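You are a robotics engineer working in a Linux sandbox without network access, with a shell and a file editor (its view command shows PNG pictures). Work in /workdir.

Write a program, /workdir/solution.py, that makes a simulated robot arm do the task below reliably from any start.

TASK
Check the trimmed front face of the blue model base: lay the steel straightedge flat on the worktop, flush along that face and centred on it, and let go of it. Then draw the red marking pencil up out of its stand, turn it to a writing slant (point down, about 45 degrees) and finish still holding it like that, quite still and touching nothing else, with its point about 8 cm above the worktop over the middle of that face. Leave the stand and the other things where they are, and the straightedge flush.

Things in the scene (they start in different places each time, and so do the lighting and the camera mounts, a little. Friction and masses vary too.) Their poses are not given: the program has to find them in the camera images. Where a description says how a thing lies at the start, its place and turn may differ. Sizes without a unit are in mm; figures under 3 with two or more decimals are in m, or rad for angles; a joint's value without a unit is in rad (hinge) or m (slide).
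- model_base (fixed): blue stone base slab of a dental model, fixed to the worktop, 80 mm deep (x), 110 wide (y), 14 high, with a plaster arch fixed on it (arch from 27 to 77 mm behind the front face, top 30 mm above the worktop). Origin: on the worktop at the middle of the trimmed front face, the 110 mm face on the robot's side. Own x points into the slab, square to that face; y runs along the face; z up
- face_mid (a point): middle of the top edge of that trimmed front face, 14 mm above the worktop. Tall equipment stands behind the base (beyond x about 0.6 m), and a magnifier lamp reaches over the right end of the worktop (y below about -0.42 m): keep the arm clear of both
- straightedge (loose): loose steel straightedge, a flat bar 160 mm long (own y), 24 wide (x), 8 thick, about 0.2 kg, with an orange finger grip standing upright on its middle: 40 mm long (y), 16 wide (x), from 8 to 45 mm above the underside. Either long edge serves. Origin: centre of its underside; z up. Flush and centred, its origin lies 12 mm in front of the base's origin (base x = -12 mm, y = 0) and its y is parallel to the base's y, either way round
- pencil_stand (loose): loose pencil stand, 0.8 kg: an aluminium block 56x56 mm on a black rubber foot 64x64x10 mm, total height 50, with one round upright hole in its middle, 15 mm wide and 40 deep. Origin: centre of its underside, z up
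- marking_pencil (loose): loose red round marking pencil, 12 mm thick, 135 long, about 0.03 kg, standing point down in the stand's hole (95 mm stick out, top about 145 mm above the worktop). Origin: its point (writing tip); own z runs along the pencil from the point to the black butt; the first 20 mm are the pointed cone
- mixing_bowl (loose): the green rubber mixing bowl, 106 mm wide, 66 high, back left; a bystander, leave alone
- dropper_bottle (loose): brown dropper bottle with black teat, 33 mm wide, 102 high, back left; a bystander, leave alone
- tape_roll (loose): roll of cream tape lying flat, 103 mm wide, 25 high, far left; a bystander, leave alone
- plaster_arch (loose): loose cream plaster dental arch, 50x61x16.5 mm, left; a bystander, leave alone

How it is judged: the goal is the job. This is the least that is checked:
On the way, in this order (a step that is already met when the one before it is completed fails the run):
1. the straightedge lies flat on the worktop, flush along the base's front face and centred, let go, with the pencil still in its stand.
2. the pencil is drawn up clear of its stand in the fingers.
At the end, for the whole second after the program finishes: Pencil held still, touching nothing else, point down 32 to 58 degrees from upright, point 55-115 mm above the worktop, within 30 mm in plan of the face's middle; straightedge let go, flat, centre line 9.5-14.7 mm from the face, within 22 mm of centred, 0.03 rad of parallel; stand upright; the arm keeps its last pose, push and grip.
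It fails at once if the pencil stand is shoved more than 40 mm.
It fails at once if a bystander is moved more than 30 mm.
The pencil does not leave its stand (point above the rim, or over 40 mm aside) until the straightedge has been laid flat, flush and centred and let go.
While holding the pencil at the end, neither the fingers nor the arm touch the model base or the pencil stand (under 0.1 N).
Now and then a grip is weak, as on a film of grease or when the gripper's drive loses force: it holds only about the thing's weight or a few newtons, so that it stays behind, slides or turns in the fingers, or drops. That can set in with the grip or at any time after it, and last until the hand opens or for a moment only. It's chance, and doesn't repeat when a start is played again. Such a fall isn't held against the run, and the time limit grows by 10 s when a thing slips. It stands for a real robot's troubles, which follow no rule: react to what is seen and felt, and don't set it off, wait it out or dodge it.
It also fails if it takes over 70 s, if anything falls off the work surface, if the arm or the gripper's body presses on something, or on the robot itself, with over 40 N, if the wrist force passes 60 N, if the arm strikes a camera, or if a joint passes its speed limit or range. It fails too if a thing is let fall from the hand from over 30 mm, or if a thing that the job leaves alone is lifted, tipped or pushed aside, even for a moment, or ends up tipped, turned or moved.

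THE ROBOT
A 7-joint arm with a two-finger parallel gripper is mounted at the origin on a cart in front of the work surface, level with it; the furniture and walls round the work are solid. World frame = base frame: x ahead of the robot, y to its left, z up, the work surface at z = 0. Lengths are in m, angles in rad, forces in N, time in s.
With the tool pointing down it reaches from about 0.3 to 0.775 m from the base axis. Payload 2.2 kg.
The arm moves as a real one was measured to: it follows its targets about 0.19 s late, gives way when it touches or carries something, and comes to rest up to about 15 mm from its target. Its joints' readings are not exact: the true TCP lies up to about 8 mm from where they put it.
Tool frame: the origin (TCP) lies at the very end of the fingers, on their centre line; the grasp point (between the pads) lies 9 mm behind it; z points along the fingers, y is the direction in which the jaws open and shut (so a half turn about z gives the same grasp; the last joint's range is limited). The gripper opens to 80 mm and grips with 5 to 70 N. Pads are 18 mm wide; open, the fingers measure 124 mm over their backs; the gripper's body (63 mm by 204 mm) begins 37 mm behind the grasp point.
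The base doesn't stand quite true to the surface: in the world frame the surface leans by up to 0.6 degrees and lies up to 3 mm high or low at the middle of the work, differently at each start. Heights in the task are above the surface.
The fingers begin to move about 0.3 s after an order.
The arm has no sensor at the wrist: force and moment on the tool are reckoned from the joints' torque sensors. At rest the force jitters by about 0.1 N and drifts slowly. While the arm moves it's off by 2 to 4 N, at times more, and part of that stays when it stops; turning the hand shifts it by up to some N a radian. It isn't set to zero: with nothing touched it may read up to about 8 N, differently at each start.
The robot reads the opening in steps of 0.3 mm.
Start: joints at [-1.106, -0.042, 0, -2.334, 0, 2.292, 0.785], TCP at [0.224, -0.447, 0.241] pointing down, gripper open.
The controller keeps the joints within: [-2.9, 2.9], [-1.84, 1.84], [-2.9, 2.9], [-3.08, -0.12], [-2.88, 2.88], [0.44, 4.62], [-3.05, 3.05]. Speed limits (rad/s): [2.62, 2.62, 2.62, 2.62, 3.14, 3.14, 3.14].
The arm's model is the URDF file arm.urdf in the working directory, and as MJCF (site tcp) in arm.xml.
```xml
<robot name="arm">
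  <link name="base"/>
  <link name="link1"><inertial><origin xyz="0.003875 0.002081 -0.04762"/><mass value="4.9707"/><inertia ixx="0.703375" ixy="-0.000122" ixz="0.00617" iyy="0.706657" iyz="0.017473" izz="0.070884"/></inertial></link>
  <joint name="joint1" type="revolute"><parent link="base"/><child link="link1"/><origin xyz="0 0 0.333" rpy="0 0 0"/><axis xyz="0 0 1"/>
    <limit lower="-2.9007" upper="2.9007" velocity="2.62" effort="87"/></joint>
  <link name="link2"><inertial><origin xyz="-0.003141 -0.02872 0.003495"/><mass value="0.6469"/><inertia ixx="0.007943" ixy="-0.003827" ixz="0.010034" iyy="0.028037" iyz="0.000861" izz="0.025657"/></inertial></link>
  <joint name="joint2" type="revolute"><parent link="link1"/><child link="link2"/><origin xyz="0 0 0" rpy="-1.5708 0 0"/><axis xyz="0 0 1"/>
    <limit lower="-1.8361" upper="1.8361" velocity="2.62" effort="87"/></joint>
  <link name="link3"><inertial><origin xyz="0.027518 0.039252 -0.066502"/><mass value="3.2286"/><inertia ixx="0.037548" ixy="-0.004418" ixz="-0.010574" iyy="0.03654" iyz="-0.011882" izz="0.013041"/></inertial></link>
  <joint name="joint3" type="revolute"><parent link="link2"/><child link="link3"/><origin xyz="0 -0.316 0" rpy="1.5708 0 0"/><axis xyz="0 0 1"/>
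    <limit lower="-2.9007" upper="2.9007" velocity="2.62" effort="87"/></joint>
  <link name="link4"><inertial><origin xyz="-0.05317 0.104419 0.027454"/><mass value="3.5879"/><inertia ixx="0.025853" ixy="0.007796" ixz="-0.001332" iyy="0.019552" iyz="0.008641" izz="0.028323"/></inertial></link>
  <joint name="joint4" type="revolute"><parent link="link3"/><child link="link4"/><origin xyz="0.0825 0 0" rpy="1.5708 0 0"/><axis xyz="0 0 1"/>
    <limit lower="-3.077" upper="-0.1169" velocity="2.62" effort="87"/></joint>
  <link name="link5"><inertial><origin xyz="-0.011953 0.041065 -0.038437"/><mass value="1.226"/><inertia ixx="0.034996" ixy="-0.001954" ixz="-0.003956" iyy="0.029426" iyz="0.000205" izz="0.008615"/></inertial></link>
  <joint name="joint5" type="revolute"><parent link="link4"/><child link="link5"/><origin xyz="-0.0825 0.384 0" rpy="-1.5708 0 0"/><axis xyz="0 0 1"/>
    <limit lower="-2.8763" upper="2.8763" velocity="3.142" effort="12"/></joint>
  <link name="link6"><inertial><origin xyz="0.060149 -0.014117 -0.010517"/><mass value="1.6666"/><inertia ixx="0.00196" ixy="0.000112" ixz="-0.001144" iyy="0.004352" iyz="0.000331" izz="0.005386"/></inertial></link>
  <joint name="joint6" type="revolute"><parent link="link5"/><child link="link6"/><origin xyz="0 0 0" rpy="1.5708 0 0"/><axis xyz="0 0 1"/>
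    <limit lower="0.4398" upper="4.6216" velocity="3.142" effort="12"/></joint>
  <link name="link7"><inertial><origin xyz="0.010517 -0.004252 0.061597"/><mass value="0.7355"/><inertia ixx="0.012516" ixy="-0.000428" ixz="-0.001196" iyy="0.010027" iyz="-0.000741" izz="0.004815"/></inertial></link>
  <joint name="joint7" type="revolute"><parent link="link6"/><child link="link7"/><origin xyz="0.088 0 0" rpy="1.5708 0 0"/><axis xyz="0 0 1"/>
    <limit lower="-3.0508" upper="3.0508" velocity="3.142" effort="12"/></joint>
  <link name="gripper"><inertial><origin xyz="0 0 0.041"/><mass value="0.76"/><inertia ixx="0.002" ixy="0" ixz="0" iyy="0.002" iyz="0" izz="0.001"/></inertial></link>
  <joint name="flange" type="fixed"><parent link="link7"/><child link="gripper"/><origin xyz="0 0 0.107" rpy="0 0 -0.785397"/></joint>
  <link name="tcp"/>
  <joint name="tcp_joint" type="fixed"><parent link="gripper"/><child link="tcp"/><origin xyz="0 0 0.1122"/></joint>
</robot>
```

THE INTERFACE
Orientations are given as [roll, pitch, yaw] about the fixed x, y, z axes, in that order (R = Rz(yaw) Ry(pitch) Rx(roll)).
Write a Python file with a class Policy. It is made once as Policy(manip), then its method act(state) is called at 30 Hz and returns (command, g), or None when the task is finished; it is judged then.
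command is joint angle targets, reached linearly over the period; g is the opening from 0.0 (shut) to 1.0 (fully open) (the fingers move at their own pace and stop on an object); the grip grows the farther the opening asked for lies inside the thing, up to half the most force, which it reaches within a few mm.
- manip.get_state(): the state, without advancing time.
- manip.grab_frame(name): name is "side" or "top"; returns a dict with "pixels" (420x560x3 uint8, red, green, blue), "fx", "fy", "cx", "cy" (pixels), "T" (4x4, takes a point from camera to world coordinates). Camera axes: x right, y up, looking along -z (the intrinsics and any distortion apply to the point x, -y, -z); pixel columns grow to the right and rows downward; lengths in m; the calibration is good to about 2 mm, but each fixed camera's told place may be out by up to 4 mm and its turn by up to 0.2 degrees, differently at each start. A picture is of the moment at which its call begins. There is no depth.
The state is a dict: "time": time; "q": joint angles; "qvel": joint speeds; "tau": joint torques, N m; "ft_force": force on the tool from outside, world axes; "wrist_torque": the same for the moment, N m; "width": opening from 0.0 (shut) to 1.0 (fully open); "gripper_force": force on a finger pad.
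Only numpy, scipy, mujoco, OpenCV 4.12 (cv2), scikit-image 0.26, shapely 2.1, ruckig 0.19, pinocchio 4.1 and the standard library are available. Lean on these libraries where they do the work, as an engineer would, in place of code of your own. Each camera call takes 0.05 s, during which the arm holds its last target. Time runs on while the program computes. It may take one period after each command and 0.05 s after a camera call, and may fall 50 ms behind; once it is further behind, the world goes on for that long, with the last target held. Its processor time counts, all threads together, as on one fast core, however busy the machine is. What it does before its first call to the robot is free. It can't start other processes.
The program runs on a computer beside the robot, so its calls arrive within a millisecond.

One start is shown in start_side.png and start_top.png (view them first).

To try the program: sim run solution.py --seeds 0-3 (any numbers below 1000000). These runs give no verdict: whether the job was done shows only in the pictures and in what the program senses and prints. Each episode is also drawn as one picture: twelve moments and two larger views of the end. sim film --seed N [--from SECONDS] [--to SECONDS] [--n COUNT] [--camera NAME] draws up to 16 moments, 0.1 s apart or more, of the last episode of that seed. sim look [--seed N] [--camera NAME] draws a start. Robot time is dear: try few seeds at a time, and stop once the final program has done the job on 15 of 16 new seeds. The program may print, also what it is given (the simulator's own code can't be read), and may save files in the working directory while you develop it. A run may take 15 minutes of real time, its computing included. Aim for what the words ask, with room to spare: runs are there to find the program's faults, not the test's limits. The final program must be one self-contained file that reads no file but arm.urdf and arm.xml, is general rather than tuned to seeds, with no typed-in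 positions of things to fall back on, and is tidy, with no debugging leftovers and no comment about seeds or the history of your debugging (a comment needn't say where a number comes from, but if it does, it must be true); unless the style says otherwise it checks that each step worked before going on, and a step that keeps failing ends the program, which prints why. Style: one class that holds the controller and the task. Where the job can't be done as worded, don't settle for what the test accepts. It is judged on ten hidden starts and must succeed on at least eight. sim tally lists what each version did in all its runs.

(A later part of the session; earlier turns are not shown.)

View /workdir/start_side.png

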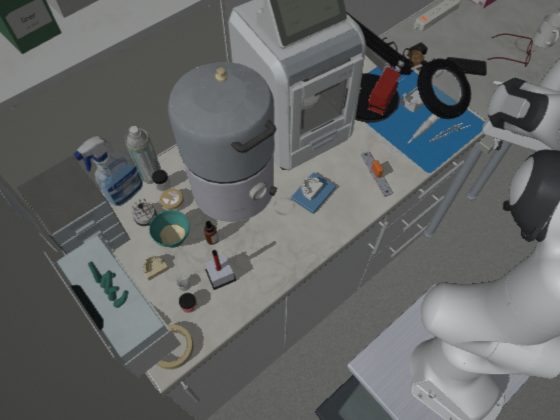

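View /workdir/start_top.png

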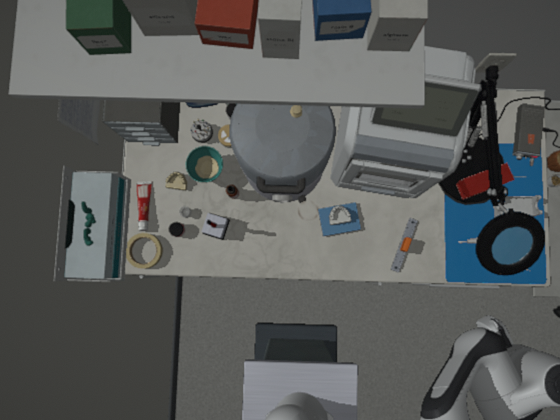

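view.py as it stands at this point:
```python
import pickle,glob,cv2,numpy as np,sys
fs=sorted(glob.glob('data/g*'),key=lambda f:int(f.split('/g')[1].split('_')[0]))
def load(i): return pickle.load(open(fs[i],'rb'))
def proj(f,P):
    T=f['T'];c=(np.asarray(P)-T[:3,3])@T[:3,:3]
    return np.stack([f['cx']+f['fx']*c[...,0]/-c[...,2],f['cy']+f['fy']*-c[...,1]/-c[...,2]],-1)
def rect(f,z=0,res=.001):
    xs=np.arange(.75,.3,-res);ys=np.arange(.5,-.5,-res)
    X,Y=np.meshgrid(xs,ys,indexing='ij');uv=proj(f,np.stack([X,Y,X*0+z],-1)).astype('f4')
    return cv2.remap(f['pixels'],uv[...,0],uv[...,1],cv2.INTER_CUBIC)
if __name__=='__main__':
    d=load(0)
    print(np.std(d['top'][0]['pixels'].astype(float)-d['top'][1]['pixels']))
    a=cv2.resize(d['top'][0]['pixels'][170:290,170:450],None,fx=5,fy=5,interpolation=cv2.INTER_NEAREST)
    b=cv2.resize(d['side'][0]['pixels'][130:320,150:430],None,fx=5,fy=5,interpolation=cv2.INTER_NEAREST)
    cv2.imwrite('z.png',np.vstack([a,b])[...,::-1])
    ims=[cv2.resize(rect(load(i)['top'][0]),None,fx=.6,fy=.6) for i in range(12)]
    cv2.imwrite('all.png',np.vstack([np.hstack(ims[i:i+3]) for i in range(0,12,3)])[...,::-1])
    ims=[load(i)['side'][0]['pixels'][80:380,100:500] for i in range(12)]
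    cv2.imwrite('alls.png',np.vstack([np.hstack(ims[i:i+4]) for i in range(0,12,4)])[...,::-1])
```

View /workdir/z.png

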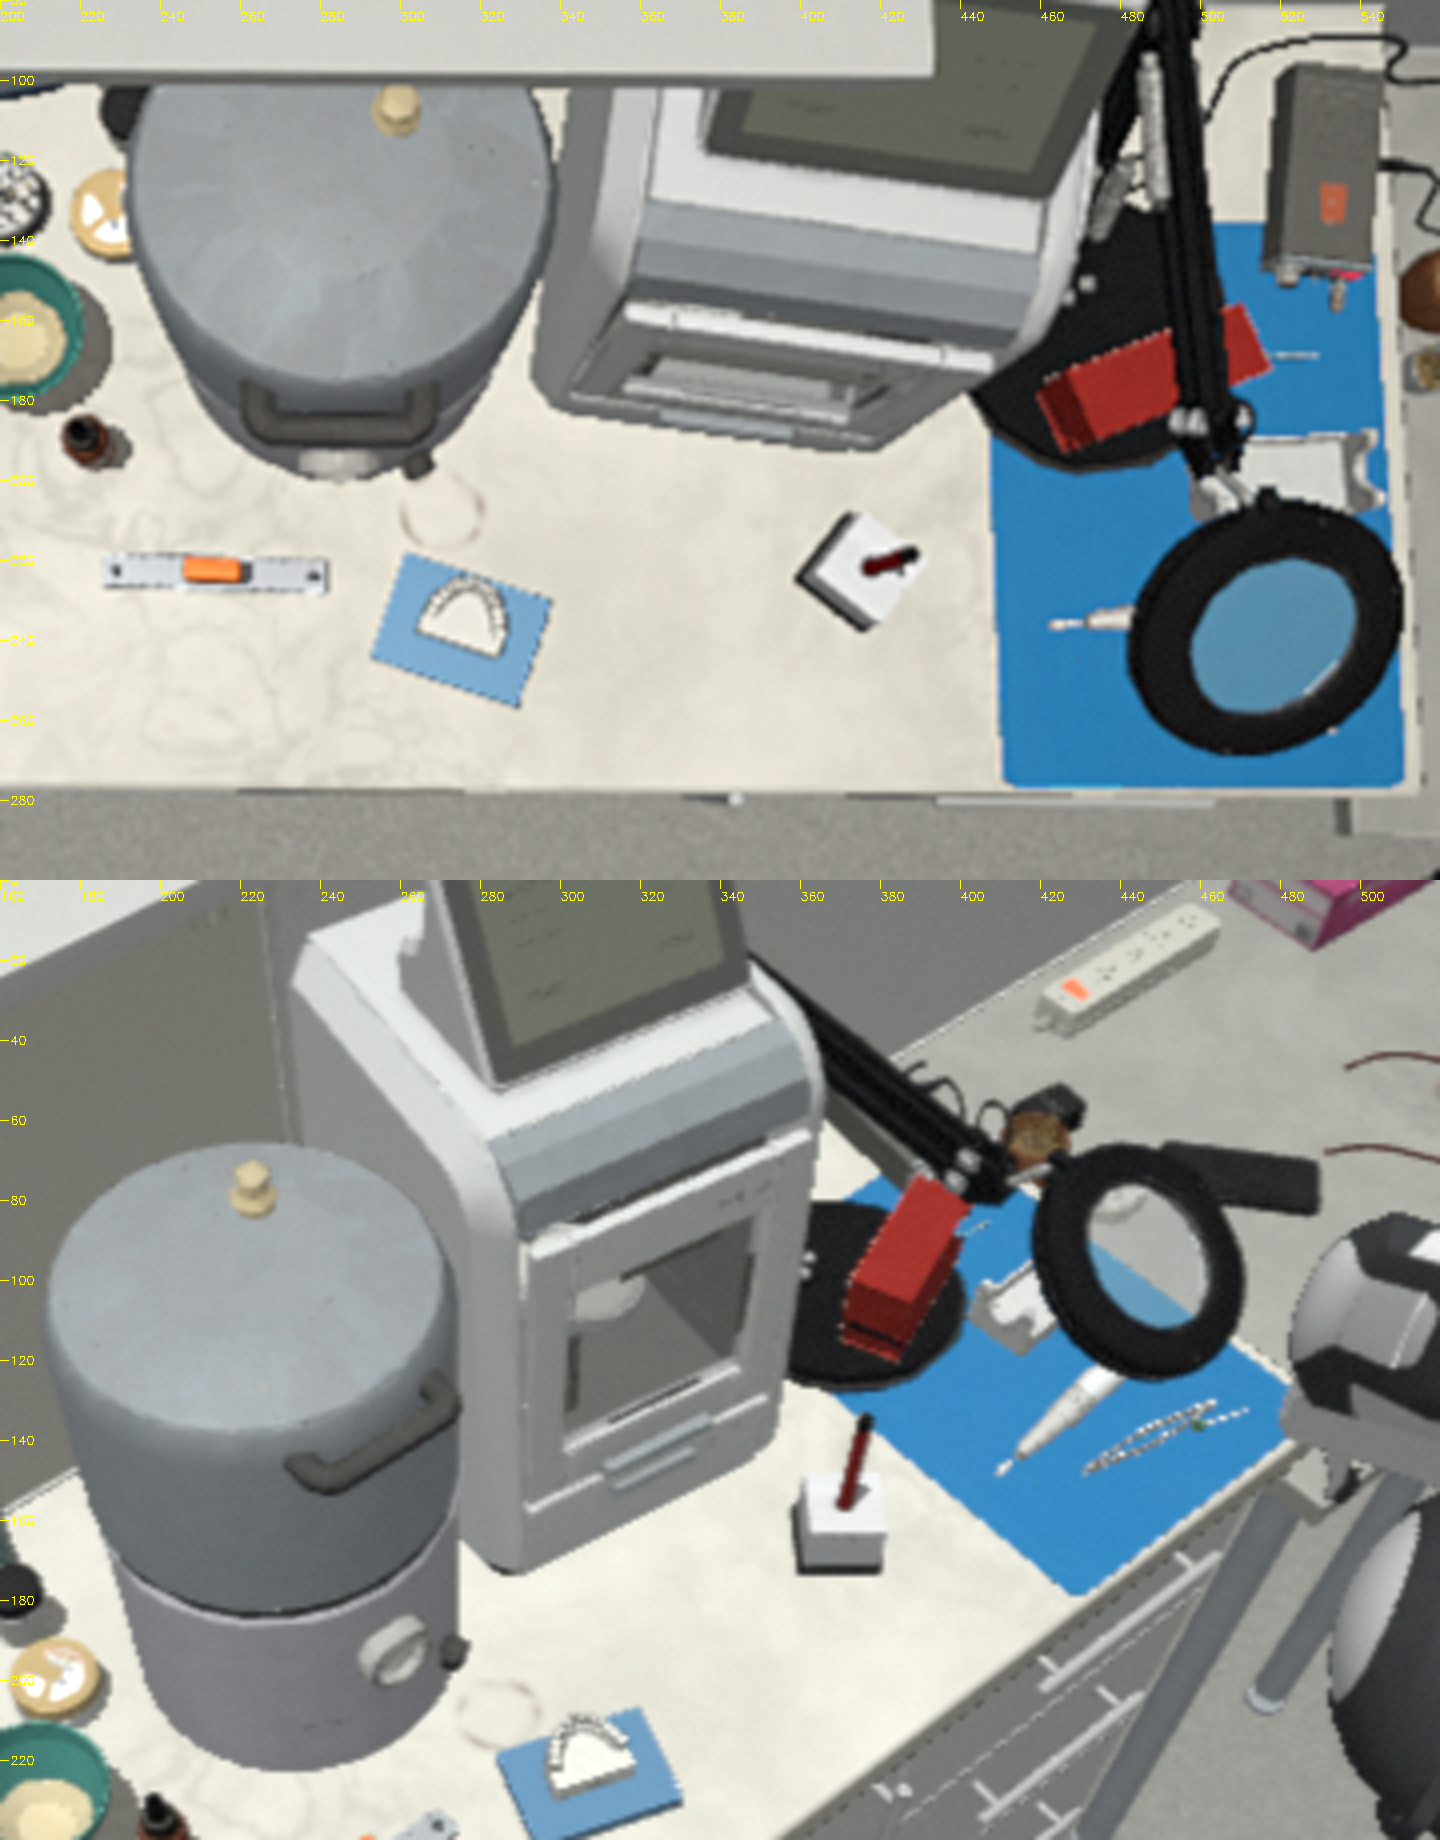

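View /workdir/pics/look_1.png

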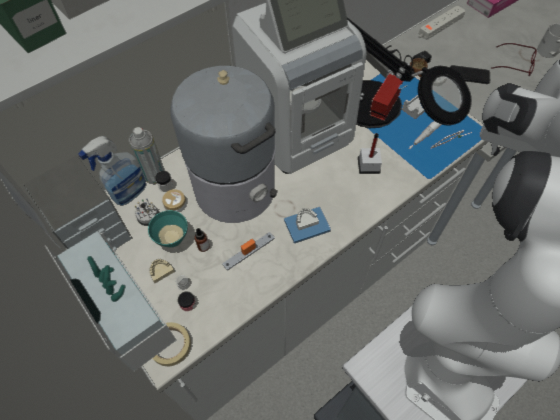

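```bash
cd /workdir; cat > v3.py <<'E'
from view import *
d=load(0)
def ray(f,uv):
    T=f['T'];v=T[:3,:3]@np.array([(uv[0]-f['cx'])/f['fx'],-(uv[1]-f['cy'])/f['fy'],-1]);return T[:3,3],v/np.linalg.norm(v)
def tri(a,b):
    A=0;B=0
    for o,v in (ray(d['top'][0],(200+a[0]/4-.4,80+a[1]/4-.4)),ray(d['side'][0],(160+b[0]/4-.4,(b[1]-880)/4-.4))):
        M=np.eye(3)-np.outer(v,v);A=A+M;B=B+M@o
    return np.linalg.solve(A,B).round(3)
for n,a,b in [('handleL',(262,428),(325,1480)),('handleR',(422,428),(450,1405)),('knob',(338,468),(398,1655)),('sknob',(418,467),(455,1653)),('furnL',(560,412),(520,1572)),('furnR',(878,450),(778,1440)),('doorTL',(628,315),(528,1250)),('doorTR',(992,365),(808,1135)),('ring',(1268,630),(1140,1262)),('butt',(908,553),(865,1420))]:
    print(n,tri(a,b))
def onz(f,uv,z):
    o,v=ray(f,uv);return (o+v*(z-o[2])/v[2]).round(3)
for p in [(280,1770),(380,1750),(430,1715),(200,1750),(150,1690)]:print('potbase',onz(d['side'][0],(160+p[0]/4-.4,(p[1]-880)/4-.4),0))
for z in(.2,.25,.3):print('ringL',onz(d['top'][0],(200+1127/4,80+650/4),z),onz(d['top'][0],(200+1250/4,80+755/4),z))
print(onz(d['top'][0],(300,277),0),onz(d['top'][0],(448,240),0))
E
python3 v3.py
```

```text
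handleL [0.59  0.105 0.347]
handleR [0.591 0.018 0.343]
knob [0.598 0.064 0.12 ]
sknob [0.608 0.009 0.057]
furnL [ 0.656 -0.093  0.01 ]
furnR [ 0.626 -0.322  0.014]
doorTL [ 0.656 -0.096  0.34 ]
doorTR [ 0.63  -0.301  0.328]
ring [ 0.49  -0.512  0.191]
butt [ 0.543 -0.31   0.126]
potbase [0.638 0.143 0.   ]
potbase [0.606 0.079 0.   ]
potbase [0.607 0.033 0.   ]
potbase [0.687 0.178 0.   ]
potbase [0.751 0.178 0.   ]
ringL [ 0.476 -0.422  0.2  ] [ 0.412 -0.494  0.2  ]
ringL [ 0.474 -0.402  0.25 ] [ 0.413 -0.472  0.25 ]
ringL [ 0.471 -0.383  0.3  ] [ 0.413 -0.449  0.3  ]
[0.385 0.019 0.   ] [ 0.492 -0.404  0.   ]
```

```bash
cd /workdir; cat > exp1.py <<'E'
import numpy as np, pickle, mujoco
from scipy.spatial.transform import Rotation as Ro
M=mujoco.MjModel.from_xml_path('arm.xml');D=mujoco.MjData(M)
def fk(q):
    D.qpos[:]=q;mujoco.mj_kinematics(M,D);return D.site_xpos[0].copy(),D.site_xmat[0].reshape(3,3).copy()
def ik(p,R,q):
    q=q.copy();J=np.zeros((6,7))
    for i in range(30):
        a,B=fk(q);mujoco.mj_comPos(M,D);mujoco.mj_jacSite(M,D,J[:3],J[3:],0)
        e=np.r_[p-a,Ro.from_matrix(R@B.T).as_rotvec()]
        if abs(e).max()<1e-6:break
        q+=J.T@np.linalg.solve(J@J.T+1e-5*np.eye(6),e)
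    return q
def down(y): return Ro.from_euler('xyz',[np.pi,0,y]).as_matrix()
class Policy:
    def __init__(s,m): s.m=m;s.gen=s.run();s.log=[];s.pics=[];s.g=1.
    def act(s,st):
        s.st=st
        try: next(s.gen)
        except StopIteration:
            pickle.dump((s.log,s.pics),open('exp1.pkl','wb'));return None
        s.log.append(dict(st,cmd=s.q.copy(),g=s.g));return s.q,s.g
    def go(s,p,R,T):
        p0,R0=fk(s.q);w=Ro.from_matrix(R@R0.T).as_rotvec();n=int(T*30)
        for i in range(1,n+1):
            u=i/n;u=u**3*(10-15*u+6*u*u)
            s.q=ik(p0+u*(np.array(p)-p0),Ro.from_rotvec(w*u).as_matrix()@R0,s.q);yield
    def wait(s,T):
        for i in range(int(T*30)):yield
    def pic(s): s.pics.append(dict(st=s.st,**{n:s.m.grab_frame(n) for n in('top','side')}))
    def run(s):
        s.q=s.st['q'].copy();s.pic();print(Ro.from_matrix(fk(s.q)[1]).as_euler('xyz'))
        yield from s.go([.33,-.2,.22],down(0),1.5)
        yield from s.go([.44,-.17,.12],down(0),1.2);yield from s.wait(1);s.pic()
        s.g=0;yield from s.wait(1.5);s.pic()
        yield from s.go([.44,-.17,.12],down(-1.57),1.5);yield from s.wait(.7);s.pic()
        s.g=1;yield from s.wait(1.5);s.pic();s.g=0
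        yield from s.go([.44,-.17,.03],down(0),1.5);yield from s.wait(.7);s.pic()
        for v in ([.02,0,0],[-.02,0,0],[0,.02,0],[0,-.02,0]):
            p,R=fk(s.q)
            for i in range(25):
                p=p+np.array(v)/30;s.q=ik(p,R,s.q);yield
            yield from s.wait(.4)
        f0=s.st['ft_force'].copy()
        while s.st['ft_force'][2]-f0[2]<14 and p[2]>-.03:
            p=p+np.array([0,0,-.015])/30;s.q=ik(p,R,s.q);yield
        yield from s.wait(.7);s.pic()
        yield from s.go([.44,-.17,.05],down(0),1);yield from s.wait(.5)
E
sim run exp1.py --seeds 0
cat > pl.py <<'E'
import pickle,numpy as np,cv2
from exp1 import fk,Ro
def plot(t,rows,fn='p.png',W=1700,H=230):
    ims=[]
    for name,Y in rows:
        Y=np.array(Y,float).reshape(len(t),-1);im=np.full((H,W,3),255,'u1');lo,hi=np.nanmin(Y),np.nanmax(Y)+1e-9
        X=60+(t-t[0])/(t[-1]-t[0])*(W-70)
        for s in range(int(t[0])+1,int(t[-1])+1):
            x=int(60+(s-t[0])/(t[-1]-t[0])*(W-70));cv2.line(im,(x,0),(x,H),(225,)*3);cv2.putText(im,str(s),(x,H-2),0,.35,(0,0,0))
        for v in np.linspace(lo,hi,7):
            y=int(H-12-(v-lo)/(hi-lo)*(H-24));cv2.line(im,(60,y),(W,y),(225,)*3);cv2.putText(im,'%.3g'%v,(0,y+4),0,.4,(0,0,0))
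        for k in range(Y.shape[1]):
            cv2.polylines(im,[np.c_[X,H-12-(Y[:,k]-lo)/(hi-lo)*(H-24)].astype('i4')],False,[(0,0,255),(0,150,0),(255,0,0),(0,0,0),(200,0,200),(0,180,200),(150,150,0)][k],1,cv2.LINE_AA)
        cv2.putText(im,name,(70,14),0,.5,(0,0,0));ims.append(im)
    cv2.imwrite(fn,np.vstack(ims))
if __name__=='__main__':
    L,P=pickle.load(open('exp1.pkl','rb'));t=np.array([l['time'] for l in L]);A=lambda k:np.array([l[k] for l in L])
    cd=np.array([np.interp(t-.19-1/30,t,c) for c in A('cmd').T]).T
    p=np.array([fk(q)[0] for q in A('q')]);pc=np.array([fk(q)[0] for q in cd])
    plot(t,[('p',p),('err mm',(p-pc)*1e3),('qerr',(A('q')-cd)*1e3),('F',A('ft_force')),('M',A('wrist_torque')),('w',np.c_[A('width'),A('g')])])
    from view import proj
    rows=[]
    for n in('side','top'):
        r=[]
        for d in P[1:]:
            a,R=fk(d['st']['q']);uv=proj(d[n],a);u,v=uv.astype(int)
            im=cv2.resize(d[n]['pixels'][v-70:v+30,u-50:u+50],None,fx=6,fy=6,interpolation=cv2.INTER_CUBIC).copy()
            cv2.circle(im,tuple(((uv-[u-50,v-70]+.5)*6).astype(int)),3,(255,0,0),-1);r.append(im)
        rows+=[np.hstack(r[:3]),np.hstack(r[3:])]
    cv2.imwrite('z.png',np.vstack(rows[:3])[...,::-1])
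E
python3 pl.py
```

View /workdir/p.png

View /workdir/z.png

```text
seed 0: ran (22.8 s)
  peaks (forces smoothed over 0.04 s; joint_speed as a share of its limit): {'wrist_N': 16.38, 'joint_speed': 0.6}
  printed:
    [-3.14159079e+00  2.05609583e-03 -1.10600334e+00]
seed 0 drawn, picture: /workdir/pics/film_13_0.png
1 run
```

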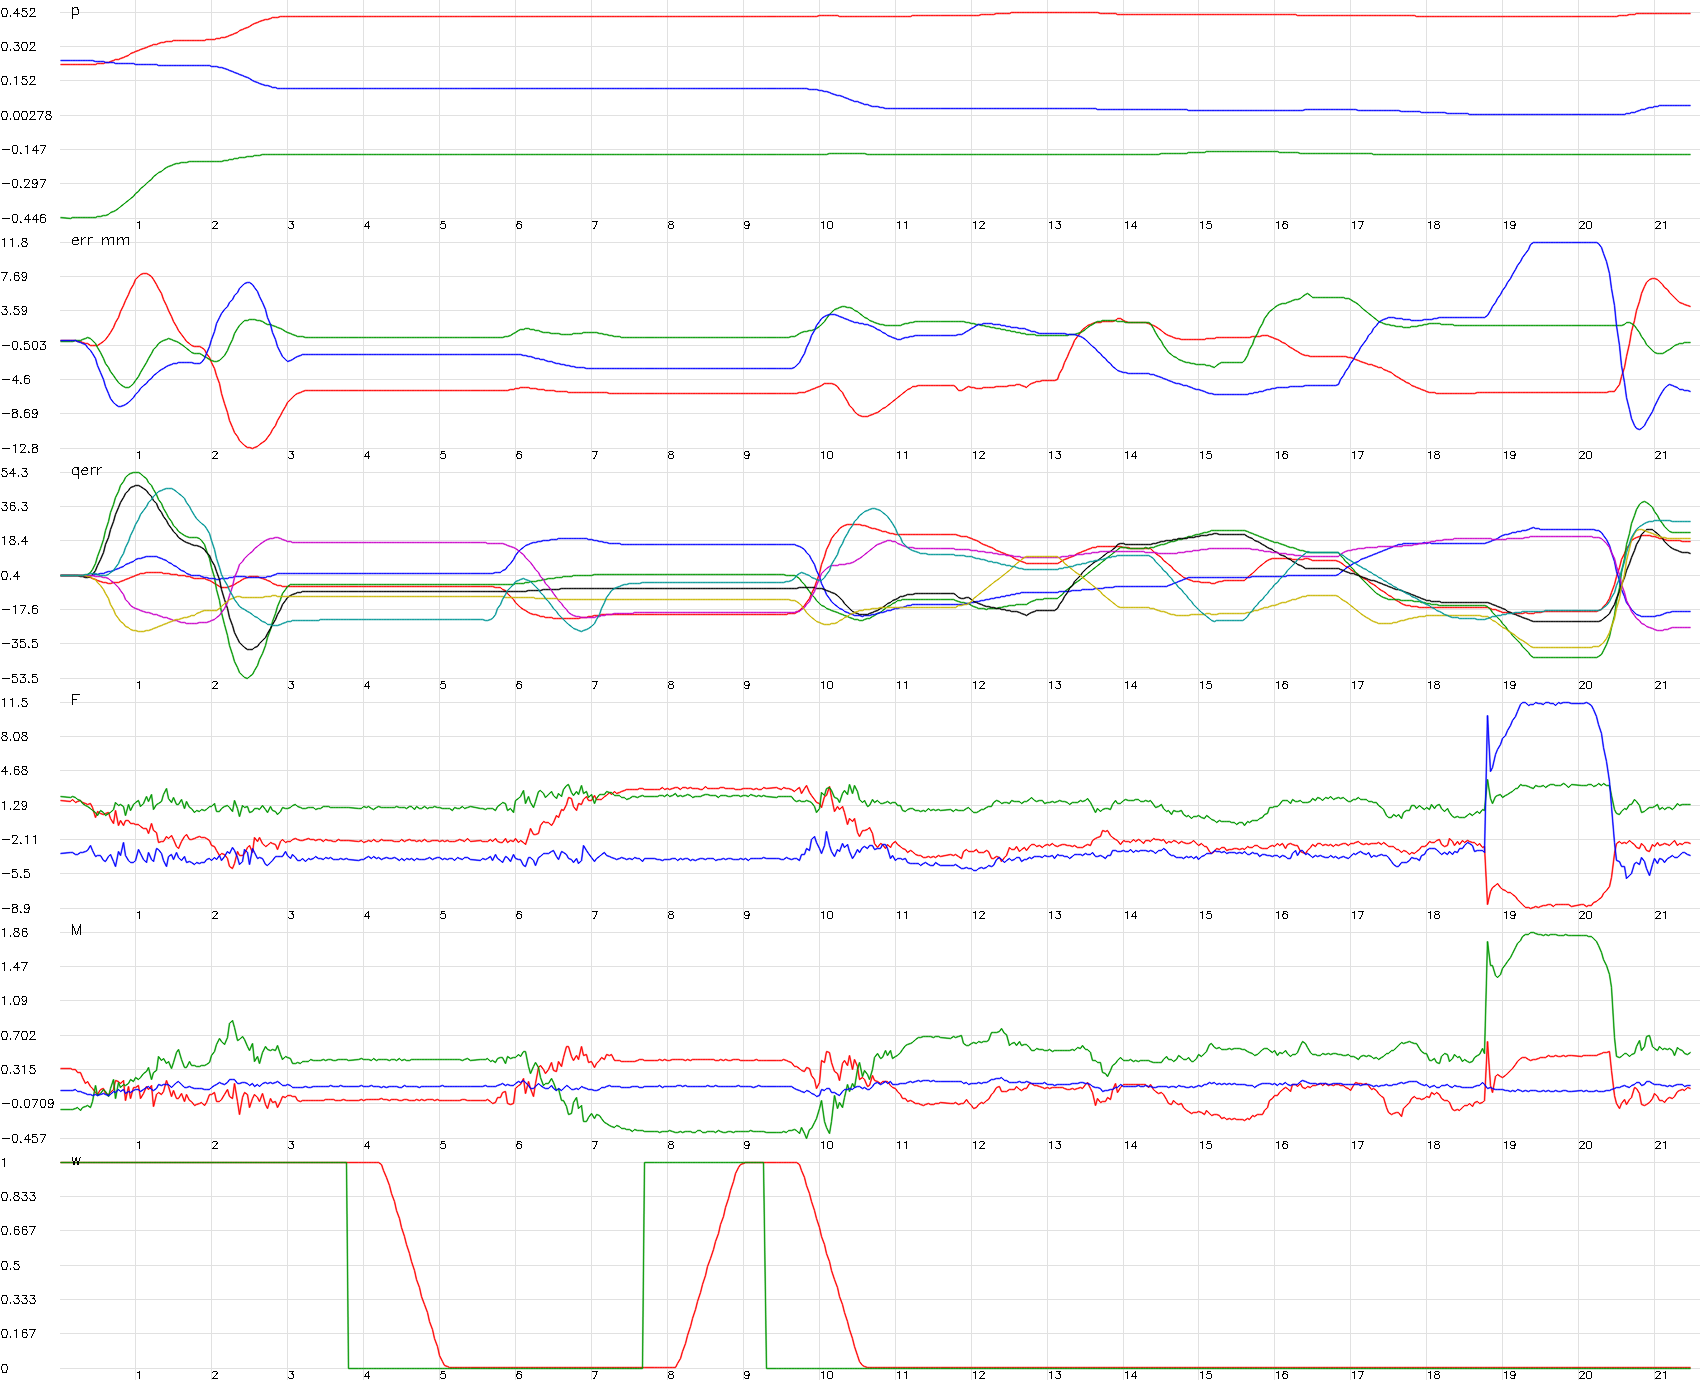

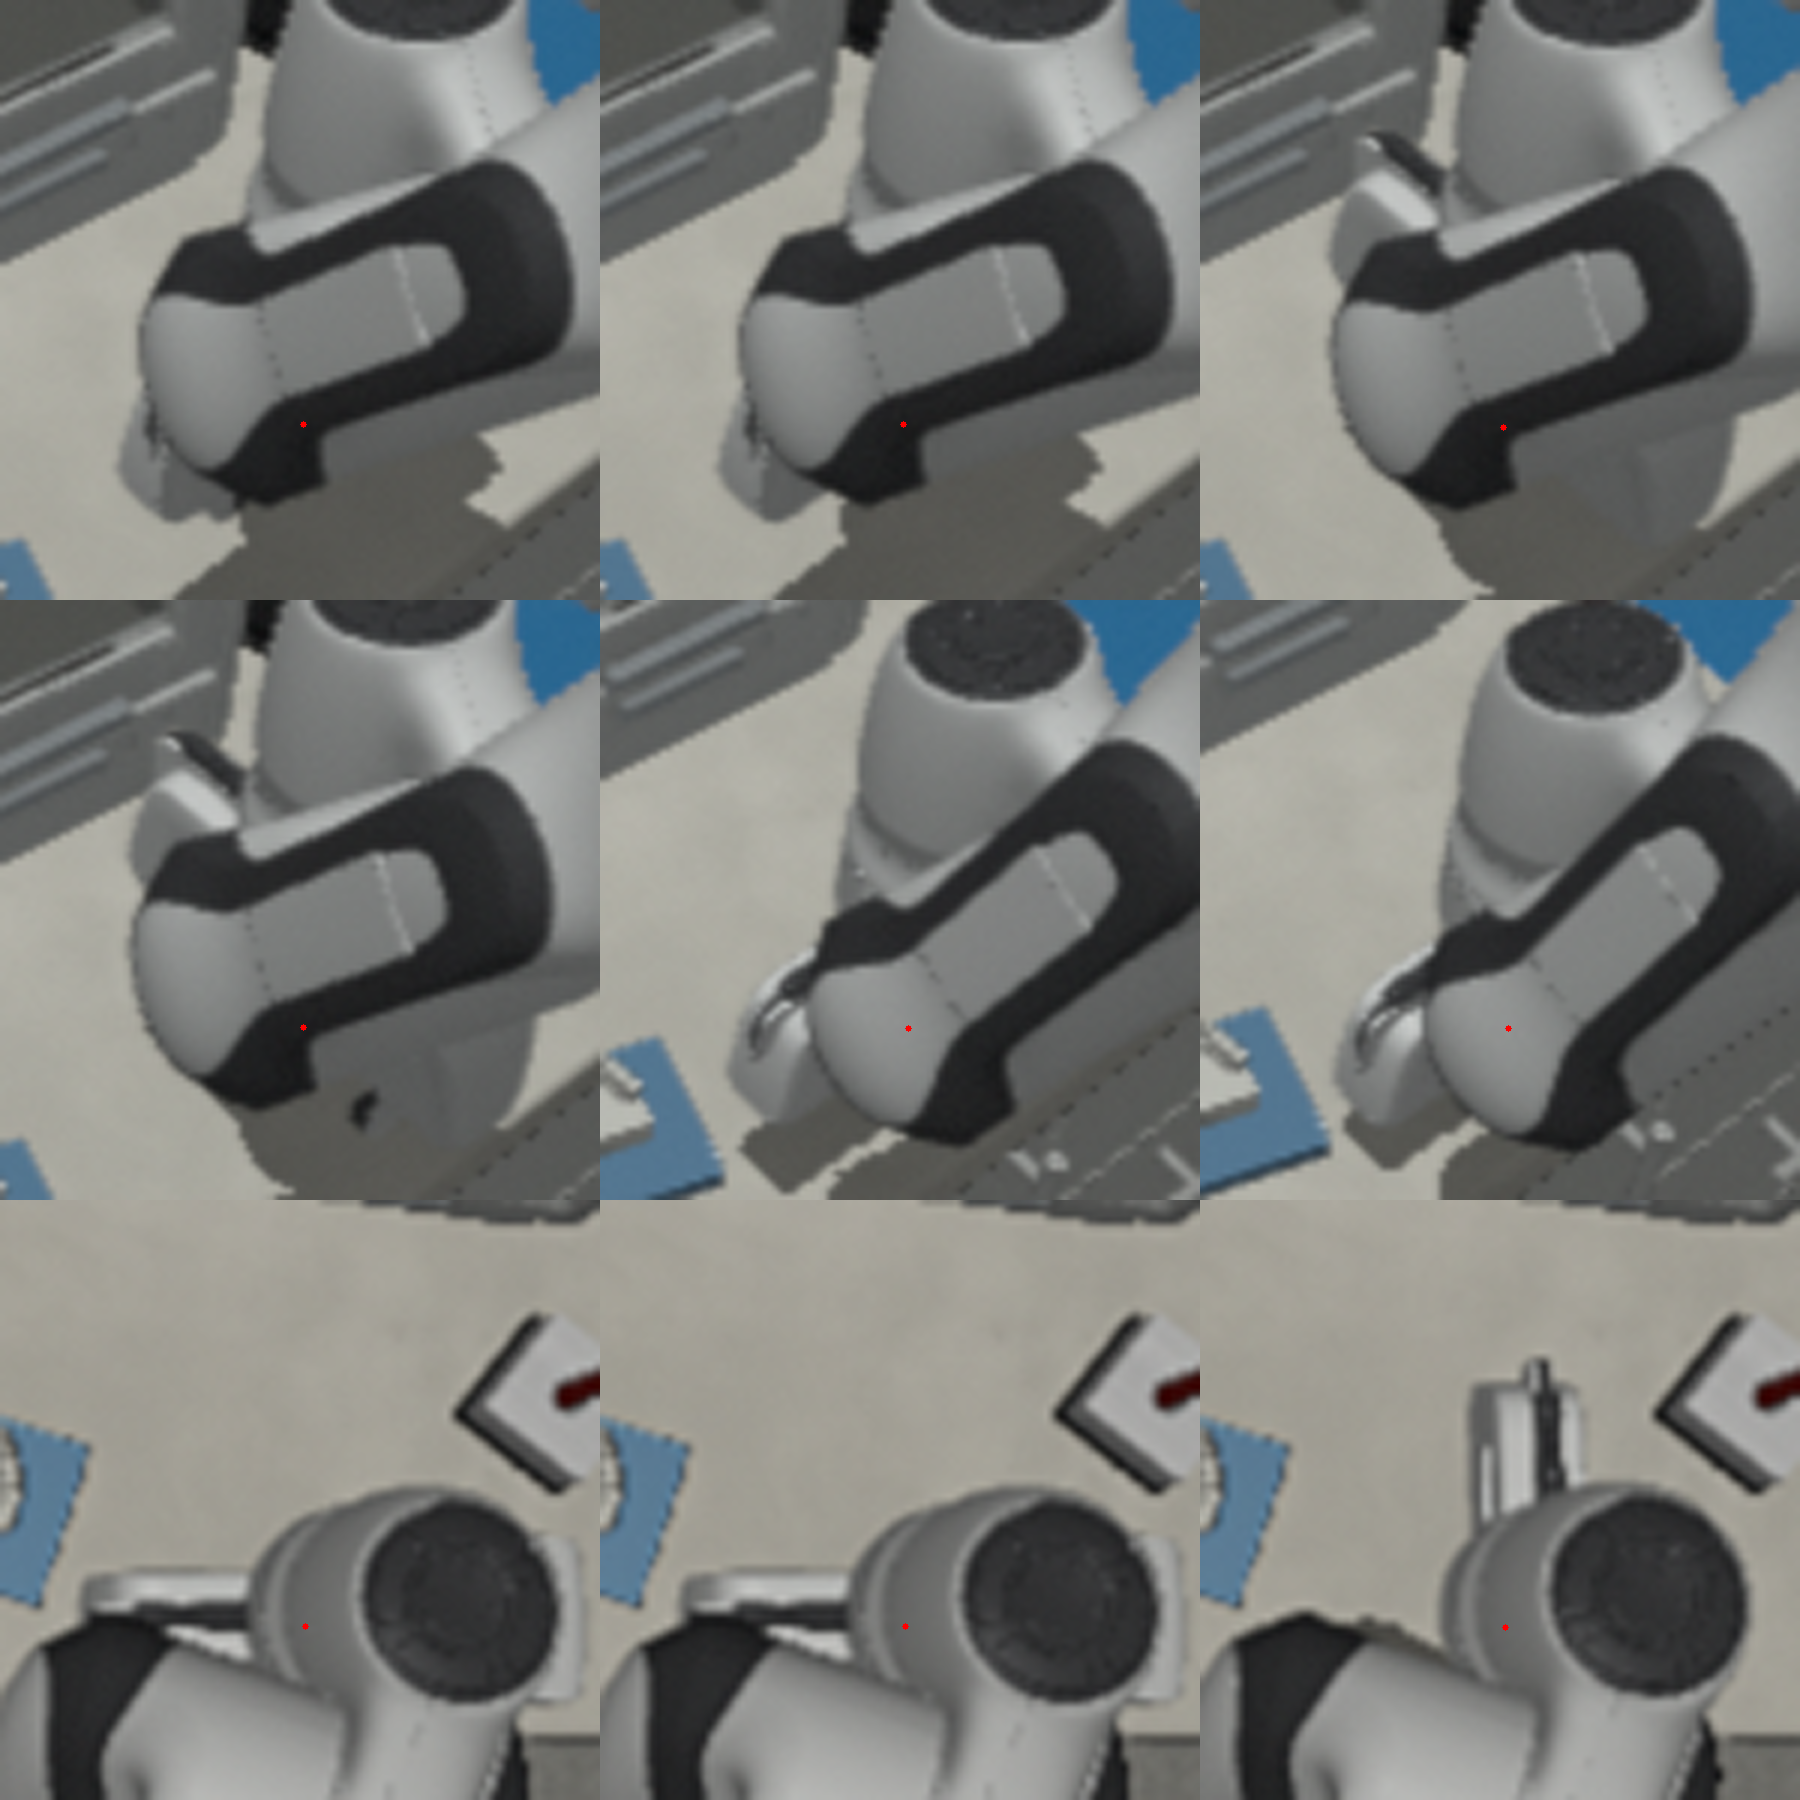

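```bash
cd /workdir; cat > idn.py <<'E'
import pickle,numpy as np,mujoco,cv2
from exp1 import fk,M,D
from pl import plot
from scipy.optimize import least_squares
L,P=pickle.load(open('exp1.pkl','rb'));t=np.array([l['time'] for l in L]);A=lambda k:np.array([l[k] for l in L])
q,v,c=A('q'),A('qvel'),A('cmd')
print(np.unique(np.diff(t).round(3),return_counts=True))
Js=[];Ms=[]
for x in q:
    fk(x);mujoco.mj_forward(M,D);J=np.zeros((6,7));mujoco.mj_jacSite(M,D,J[:3],J[3:],0);Js.append(J);m=np.zeros((7,7));mujoco.mj_fullM(M,m,D.qM) if hasattr(D,'qM') else mujoco.mj_fullM(M,D,m);Ms.append(m)
Js=np.array(Js);Ms=np.array(Ms);a=np.gradient(v,t,axis=0)
ok=(t<18.6)|(t>20.6)
def model(x):
    Kq,Dq,fr=x[:7],x[7:14],x[14:21];kx,kr,dx,dr,dl,off=x[21:27]
    e=np.array([np.interp(t-dl,t,k) for k in c.T]).T-q
    J=Js.copy();z=np.array([fk(y)[1][:,2] for y in q]) if not hasattr(model,'z') else model.z;model.z=z
    J[:,:3]+=np.cross(Js[:,3:].transpose(0,2,1),-off*z[:,None]).transpose(0,2,1)
    w=np.einsum('nij,nj->ni',J,e)*np.r_[[kx]*3,[kr]*3]-np.einsum('nij,nj->ni',J,v)*np.r_[[dx]*3,[dr]*3]
    return Kq*e-Dq*v+np.einsum('nij,ni->nj',J,w)-np.einsum('nij,nj->ni',Ms,a),fr
x0=np.r_[40,30,50,25,35,25,10,4,6,5,5,3,2,1,[.7]*7,750,15,37,2,.06,.11]
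def res(x):
    T,fr=model(x);r=(T-fr*np.sign(v))*(abs(v)>.012)*ok[:,None]
    return np.r_[r.ravel(),(x-x0)/(abs(x0)*.5)*.3,(x[21]-750)*.1]
r=least_squares(res,x0,x_scale=abs(x0),loss='soft_l1',f_scale=.2);np.set_printoptions(precision=3,suppress=True);print(r.x,np.std(res(x0)),np.std(r.fun))
T,_=model(r.x)
plot(t,[('j%d'%j,np.c_[T[:,j]*ok,np.clip(v[:,j]*20,-1,1)]) for j in range(7)],H=200)
E
python3 idn.py
```

View /workdir/p.png

```text
(array([0.033, 0.133]), array([616,   7]))
Traceback (most recent call last):
  File "/workdir/idn.py", line 10, in <module>
    fk(x);mujoco.mj_forward(M,D);J=np.zeros((6,7));mujoco.mj_jacSite(M,D,J[:3],J[3:],0);Js.append(J);m=np.zeros((7,7));mujoco.mj_fullM(M,m,D.qM) if hasattr(D,'qM') else mujoco.mj_fullM(M,D,m);Ms.append(m)
                                                                                                                       ~~~~~~~~~~~~~~~^^^^^^^^^^
TypeError: mj_fullM(): incompatible function arguments. The following argument types are supported:
    1. (m: mujoco._structs.MjModel, d: mujoco._structs.MjData, dst: typing.Annotated[numpy.typing.NDArray[numpy.float64], "[m, n]", "flags.writeable", "flags.c_contiguous"]) -> None

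Invoked with: <mujoco._structs.MjModel object at 0x7fa31010af30>, array([[0., 0., 0., 0., 0., 0., 0.],
       [0., 0., 0., 0., 0., 0., 0.],
       [0., 0., 0., 0., 0., 0., 0.],
       [0., 0., 0., 0., 0., 0., 0.],
       [0., 0., 0., 0., 0., 0., 0.],
       [0., 0., 0., 0., 0., 0., 0.],
       [0., 0., 0., 0., 0., 0., 0.]]), array([ 1.49610753e+00,  1.92809329e+00, -2.13181164e-02,  1.29131905e+00,
       -1.99394615e-02,  1.15749921e+00,  1.14892663e+00, -1.28991672e-02,
       -8.42561490e-01, -1.22185072e-02,  9.19961168e-02,  2.22052004e-02,
       -2.75301754e-02, -1.19056275e-02, -2.62362809e-02,  1.03442147e-01,
       -4.66577441e-04,  1.73912567e-01,  1.61560038e-03, -1.32477437e-01,
        1.65203700e-03,  3.83096491e-02, -1.57039480e-03,  3.75374057e-03,
       -2.19513123e-03, -9.74497298e-03,  1.15484805e-03, -9.74650190e-03])
```

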